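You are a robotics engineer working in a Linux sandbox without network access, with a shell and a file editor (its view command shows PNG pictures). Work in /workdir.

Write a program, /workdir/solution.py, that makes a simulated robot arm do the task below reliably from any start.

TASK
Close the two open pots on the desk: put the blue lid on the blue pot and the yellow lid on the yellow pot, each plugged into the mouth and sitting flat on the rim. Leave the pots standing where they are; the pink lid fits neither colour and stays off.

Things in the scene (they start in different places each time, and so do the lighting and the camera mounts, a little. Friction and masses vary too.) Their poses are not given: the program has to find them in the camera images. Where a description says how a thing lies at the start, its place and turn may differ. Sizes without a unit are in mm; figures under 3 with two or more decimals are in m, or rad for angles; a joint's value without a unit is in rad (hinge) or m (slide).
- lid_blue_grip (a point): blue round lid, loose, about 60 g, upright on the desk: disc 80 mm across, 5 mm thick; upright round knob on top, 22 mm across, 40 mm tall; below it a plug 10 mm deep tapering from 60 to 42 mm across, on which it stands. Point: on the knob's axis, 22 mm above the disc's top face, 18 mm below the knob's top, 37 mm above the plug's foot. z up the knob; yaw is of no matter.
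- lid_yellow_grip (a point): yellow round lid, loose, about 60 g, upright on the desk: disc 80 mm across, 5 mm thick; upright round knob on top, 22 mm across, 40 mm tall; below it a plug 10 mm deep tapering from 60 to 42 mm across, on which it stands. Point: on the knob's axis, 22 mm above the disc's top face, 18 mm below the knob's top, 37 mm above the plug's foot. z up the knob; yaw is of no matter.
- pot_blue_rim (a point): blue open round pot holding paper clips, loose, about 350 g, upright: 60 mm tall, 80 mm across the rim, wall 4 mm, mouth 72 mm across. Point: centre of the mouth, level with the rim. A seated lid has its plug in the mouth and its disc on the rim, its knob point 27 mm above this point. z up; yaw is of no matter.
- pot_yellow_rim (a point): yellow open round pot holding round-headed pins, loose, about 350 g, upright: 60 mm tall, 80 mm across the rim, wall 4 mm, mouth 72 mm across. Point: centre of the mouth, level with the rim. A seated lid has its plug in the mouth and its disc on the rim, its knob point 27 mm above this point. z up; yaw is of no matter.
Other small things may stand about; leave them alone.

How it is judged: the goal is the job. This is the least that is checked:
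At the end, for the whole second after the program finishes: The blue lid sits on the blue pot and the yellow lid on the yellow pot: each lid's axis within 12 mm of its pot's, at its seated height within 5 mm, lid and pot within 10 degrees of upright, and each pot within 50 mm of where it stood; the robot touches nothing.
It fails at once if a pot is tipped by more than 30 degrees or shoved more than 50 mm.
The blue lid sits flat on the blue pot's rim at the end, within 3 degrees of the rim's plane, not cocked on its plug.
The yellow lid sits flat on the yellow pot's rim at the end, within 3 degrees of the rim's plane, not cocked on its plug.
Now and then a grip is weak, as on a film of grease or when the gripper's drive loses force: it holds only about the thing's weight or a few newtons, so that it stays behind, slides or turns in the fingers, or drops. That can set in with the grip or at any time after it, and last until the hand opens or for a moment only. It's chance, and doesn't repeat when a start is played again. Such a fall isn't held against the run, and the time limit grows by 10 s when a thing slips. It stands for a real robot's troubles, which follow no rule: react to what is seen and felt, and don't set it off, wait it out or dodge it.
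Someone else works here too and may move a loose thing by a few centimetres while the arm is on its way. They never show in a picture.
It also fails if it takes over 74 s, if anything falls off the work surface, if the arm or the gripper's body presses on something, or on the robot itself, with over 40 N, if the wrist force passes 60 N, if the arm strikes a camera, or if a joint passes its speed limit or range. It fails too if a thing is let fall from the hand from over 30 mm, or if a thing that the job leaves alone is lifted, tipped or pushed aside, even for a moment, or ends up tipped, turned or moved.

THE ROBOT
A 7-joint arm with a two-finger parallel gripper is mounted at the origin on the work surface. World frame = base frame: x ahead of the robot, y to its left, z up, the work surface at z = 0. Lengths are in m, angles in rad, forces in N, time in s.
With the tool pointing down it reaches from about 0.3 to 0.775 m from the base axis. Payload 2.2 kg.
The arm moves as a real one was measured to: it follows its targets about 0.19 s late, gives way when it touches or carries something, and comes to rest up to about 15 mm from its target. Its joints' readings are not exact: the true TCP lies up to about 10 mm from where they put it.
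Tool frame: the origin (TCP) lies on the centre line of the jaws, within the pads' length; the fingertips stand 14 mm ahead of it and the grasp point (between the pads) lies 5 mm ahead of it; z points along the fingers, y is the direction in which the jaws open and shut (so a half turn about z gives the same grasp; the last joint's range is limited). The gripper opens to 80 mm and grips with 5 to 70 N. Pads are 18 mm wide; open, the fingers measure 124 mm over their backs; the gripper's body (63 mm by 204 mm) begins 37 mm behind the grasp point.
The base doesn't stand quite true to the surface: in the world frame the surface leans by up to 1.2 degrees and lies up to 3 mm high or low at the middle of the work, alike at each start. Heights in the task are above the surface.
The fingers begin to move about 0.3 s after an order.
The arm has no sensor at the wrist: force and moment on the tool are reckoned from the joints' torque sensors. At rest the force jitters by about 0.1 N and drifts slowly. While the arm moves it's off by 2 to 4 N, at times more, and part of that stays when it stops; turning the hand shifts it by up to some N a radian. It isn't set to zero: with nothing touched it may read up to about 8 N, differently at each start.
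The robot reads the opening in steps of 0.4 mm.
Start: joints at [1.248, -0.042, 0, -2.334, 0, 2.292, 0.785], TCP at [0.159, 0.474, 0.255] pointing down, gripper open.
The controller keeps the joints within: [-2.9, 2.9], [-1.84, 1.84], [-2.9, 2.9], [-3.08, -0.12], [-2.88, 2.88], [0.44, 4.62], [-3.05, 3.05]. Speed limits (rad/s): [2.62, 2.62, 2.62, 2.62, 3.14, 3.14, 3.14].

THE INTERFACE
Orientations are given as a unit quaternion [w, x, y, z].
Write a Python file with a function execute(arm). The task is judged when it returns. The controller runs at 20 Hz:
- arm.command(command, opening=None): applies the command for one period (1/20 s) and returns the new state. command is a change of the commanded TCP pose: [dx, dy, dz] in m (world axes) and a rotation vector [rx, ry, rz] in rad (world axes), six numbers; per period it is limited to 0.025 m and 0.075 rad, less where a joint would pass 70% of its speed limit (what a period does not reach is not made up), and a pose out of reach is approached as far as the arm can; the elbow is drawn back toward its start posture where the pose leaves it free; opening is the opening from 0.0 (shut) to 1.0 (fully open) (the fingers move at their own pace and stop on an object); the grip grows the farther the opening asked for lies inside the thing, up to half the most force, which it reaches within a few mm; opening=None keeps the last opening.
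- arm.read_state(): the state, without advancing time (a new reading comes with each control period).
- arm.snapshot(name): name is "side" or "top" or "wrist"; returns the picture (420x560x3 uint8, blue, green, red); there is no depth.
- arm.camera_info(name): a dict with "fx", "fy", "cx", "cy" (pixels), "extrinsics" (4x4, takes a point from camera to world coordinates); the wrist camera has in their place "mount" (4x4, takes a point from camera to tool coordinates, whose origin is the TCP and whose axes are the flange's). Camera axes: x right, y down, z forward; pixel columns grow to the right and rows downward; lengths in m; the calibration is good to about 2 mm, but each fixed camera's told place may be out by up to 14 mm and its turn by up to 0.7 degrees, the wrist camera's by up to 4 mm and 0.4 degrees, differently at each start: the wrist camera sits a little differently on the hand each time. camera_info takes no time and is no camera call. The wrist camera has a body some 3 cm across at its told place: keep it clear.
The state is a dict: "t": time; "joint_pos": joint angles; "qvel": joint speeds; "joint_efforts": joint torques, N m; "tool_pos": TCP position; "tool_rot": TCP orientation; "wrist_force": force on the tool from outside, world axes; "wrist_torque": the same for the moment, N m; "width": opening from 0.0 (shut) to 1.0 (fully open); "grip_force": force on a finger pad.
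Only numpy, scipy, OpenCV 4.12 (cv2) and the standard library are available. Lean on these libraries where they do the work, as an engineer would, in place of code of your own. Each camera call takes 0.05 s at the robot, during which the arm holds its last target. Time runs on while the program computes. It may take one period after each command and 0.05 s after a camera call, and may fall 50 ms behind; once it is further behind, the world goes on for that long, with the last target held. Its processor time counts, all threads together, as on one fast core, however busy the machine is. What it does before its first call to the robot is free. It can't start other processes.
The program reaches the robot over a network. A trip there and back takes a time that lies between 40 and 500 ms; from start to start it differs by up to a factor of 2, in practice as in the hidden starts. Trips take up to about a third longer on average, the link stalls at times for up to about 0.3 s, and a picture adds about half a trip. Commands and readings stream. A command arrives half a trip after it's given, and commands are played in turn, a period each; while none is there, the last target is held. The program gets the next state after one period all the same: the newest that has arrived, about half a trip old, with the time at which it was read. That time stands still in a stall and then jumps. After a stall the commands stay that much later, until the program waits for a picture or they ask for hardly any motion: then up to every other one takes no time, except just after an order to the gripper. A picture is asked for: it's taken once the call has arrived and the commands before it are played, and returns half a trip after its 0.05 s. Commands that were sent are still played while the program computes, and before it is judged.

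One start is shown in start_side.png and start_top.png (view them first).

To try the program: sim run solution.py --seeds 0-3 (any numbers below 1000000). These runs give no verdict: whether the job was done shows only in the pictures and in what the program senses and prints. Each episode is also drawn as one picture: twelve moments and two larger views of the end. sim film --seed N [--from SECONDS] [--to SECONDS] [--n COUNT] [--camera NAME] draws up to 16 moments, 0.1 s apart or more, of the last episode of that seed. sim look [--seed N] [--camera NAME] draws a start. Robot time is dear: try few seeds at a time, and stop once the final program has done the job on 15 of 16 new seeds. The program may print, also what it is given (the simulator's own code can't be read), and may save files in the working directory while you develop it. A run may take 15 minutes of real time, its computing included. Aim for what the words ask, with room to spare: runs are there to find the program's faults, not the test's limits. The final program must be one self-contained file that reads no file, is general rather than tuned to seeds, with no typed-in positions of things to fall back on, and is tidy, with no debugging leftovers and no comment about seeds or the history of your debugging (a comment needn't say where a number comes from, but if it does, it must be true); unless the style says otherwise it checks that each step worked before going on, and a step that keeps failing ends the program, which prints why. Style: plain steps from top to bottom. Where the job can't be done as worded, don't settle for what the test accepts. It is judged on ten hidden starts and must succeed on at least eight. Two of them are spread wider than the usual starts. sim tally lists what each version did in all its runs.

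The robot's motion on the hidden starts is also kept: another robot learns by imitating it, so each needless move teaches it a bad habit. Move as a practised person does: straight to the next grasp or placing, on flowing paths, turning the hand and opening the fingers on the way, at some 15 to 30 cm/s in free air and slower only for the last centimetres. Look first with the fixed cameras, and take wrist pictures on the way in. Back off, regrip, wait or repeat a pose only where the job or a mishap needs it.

```bash
cd /workdir; ls -la; sim --help; nproc; python3 -V
```

View /workdir/start_side.png

View /workdir/start_top.png

```text
total 560
drwxr-xr-x  3 agent agent   4096 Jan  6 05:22 .
drwxr-xr-x 23 root  root    4096 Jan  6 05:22 ..
drwxr-xr-x  2 agent agent   4096 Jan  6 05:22 pics
-rw-r--r--  1 agent agent 277923 Jan  1  1970 start_side.png
-rw-r--r--  1 agent agent 280885 Jan  1  1970 start_top.png
usage: sim [-h] {run,look,film,tally} ...

positional arguments:
  {run,look,film,tally}

options:
  -h, --help            show this help message and exit
4
Python 3.13.15
```

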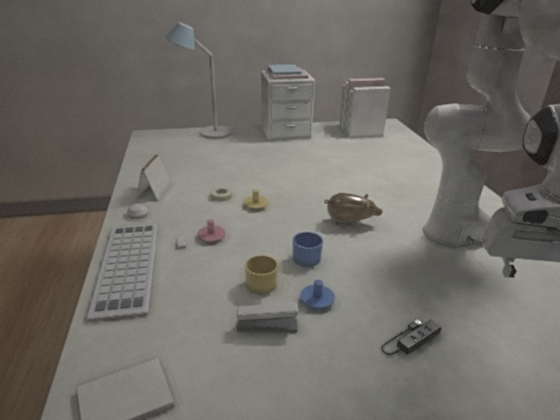

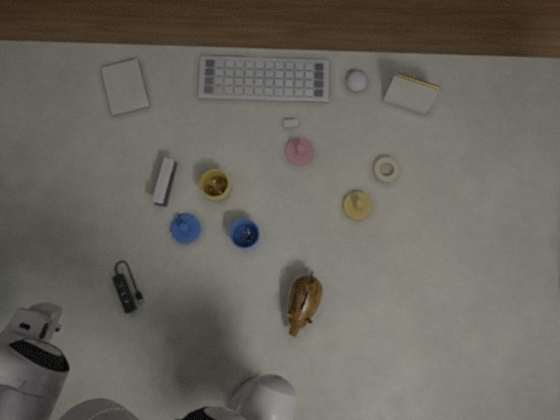

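```bash
cd /workdir; for c in run look film tally; do sim $c -h; done; ls pics; for s in 0 1 2 3 4 5; do sim look --seed $s; done; ls pics
```

```text
usage: sim run [-h] [--seeds SEEDS] [--film] program

positional arguments:
  program

options:
  -h, --help     show this help message and exit
  --seeds SEEDS
  --film
usage: sim look [-h] [--seed SEED] [--camera CAMERA]

options:
  -h, --help       show this help message and exit
  --seed SEED
  --camera CAMERA
usage: sim film [-h] [--seed SEED] [--from START] [--to STOP] [--n N]
                [--camera CAMERA]

options:
  -h, --help       show this help message and exit
  --seed SEED
  --from START
  --to STOP
  --n N
  --camera CAMERA
usage: sim tally [-h] [program]

positional arguments:
  program

options:
  -h, --help  show this help message and exit
picture: /workdir/pics/look_1.png
picture: /workdir/pics/look_2.png
picture: /workdir/pics/look_3.png
picture: /workdir/pics/look_4.png
picture: /workdir/pics/look_5.png
picture: /workdir/pics/look_6.png
look_1.png
look_2.png
look_3.png
look_4.png
look_5.png
look_6.png
```

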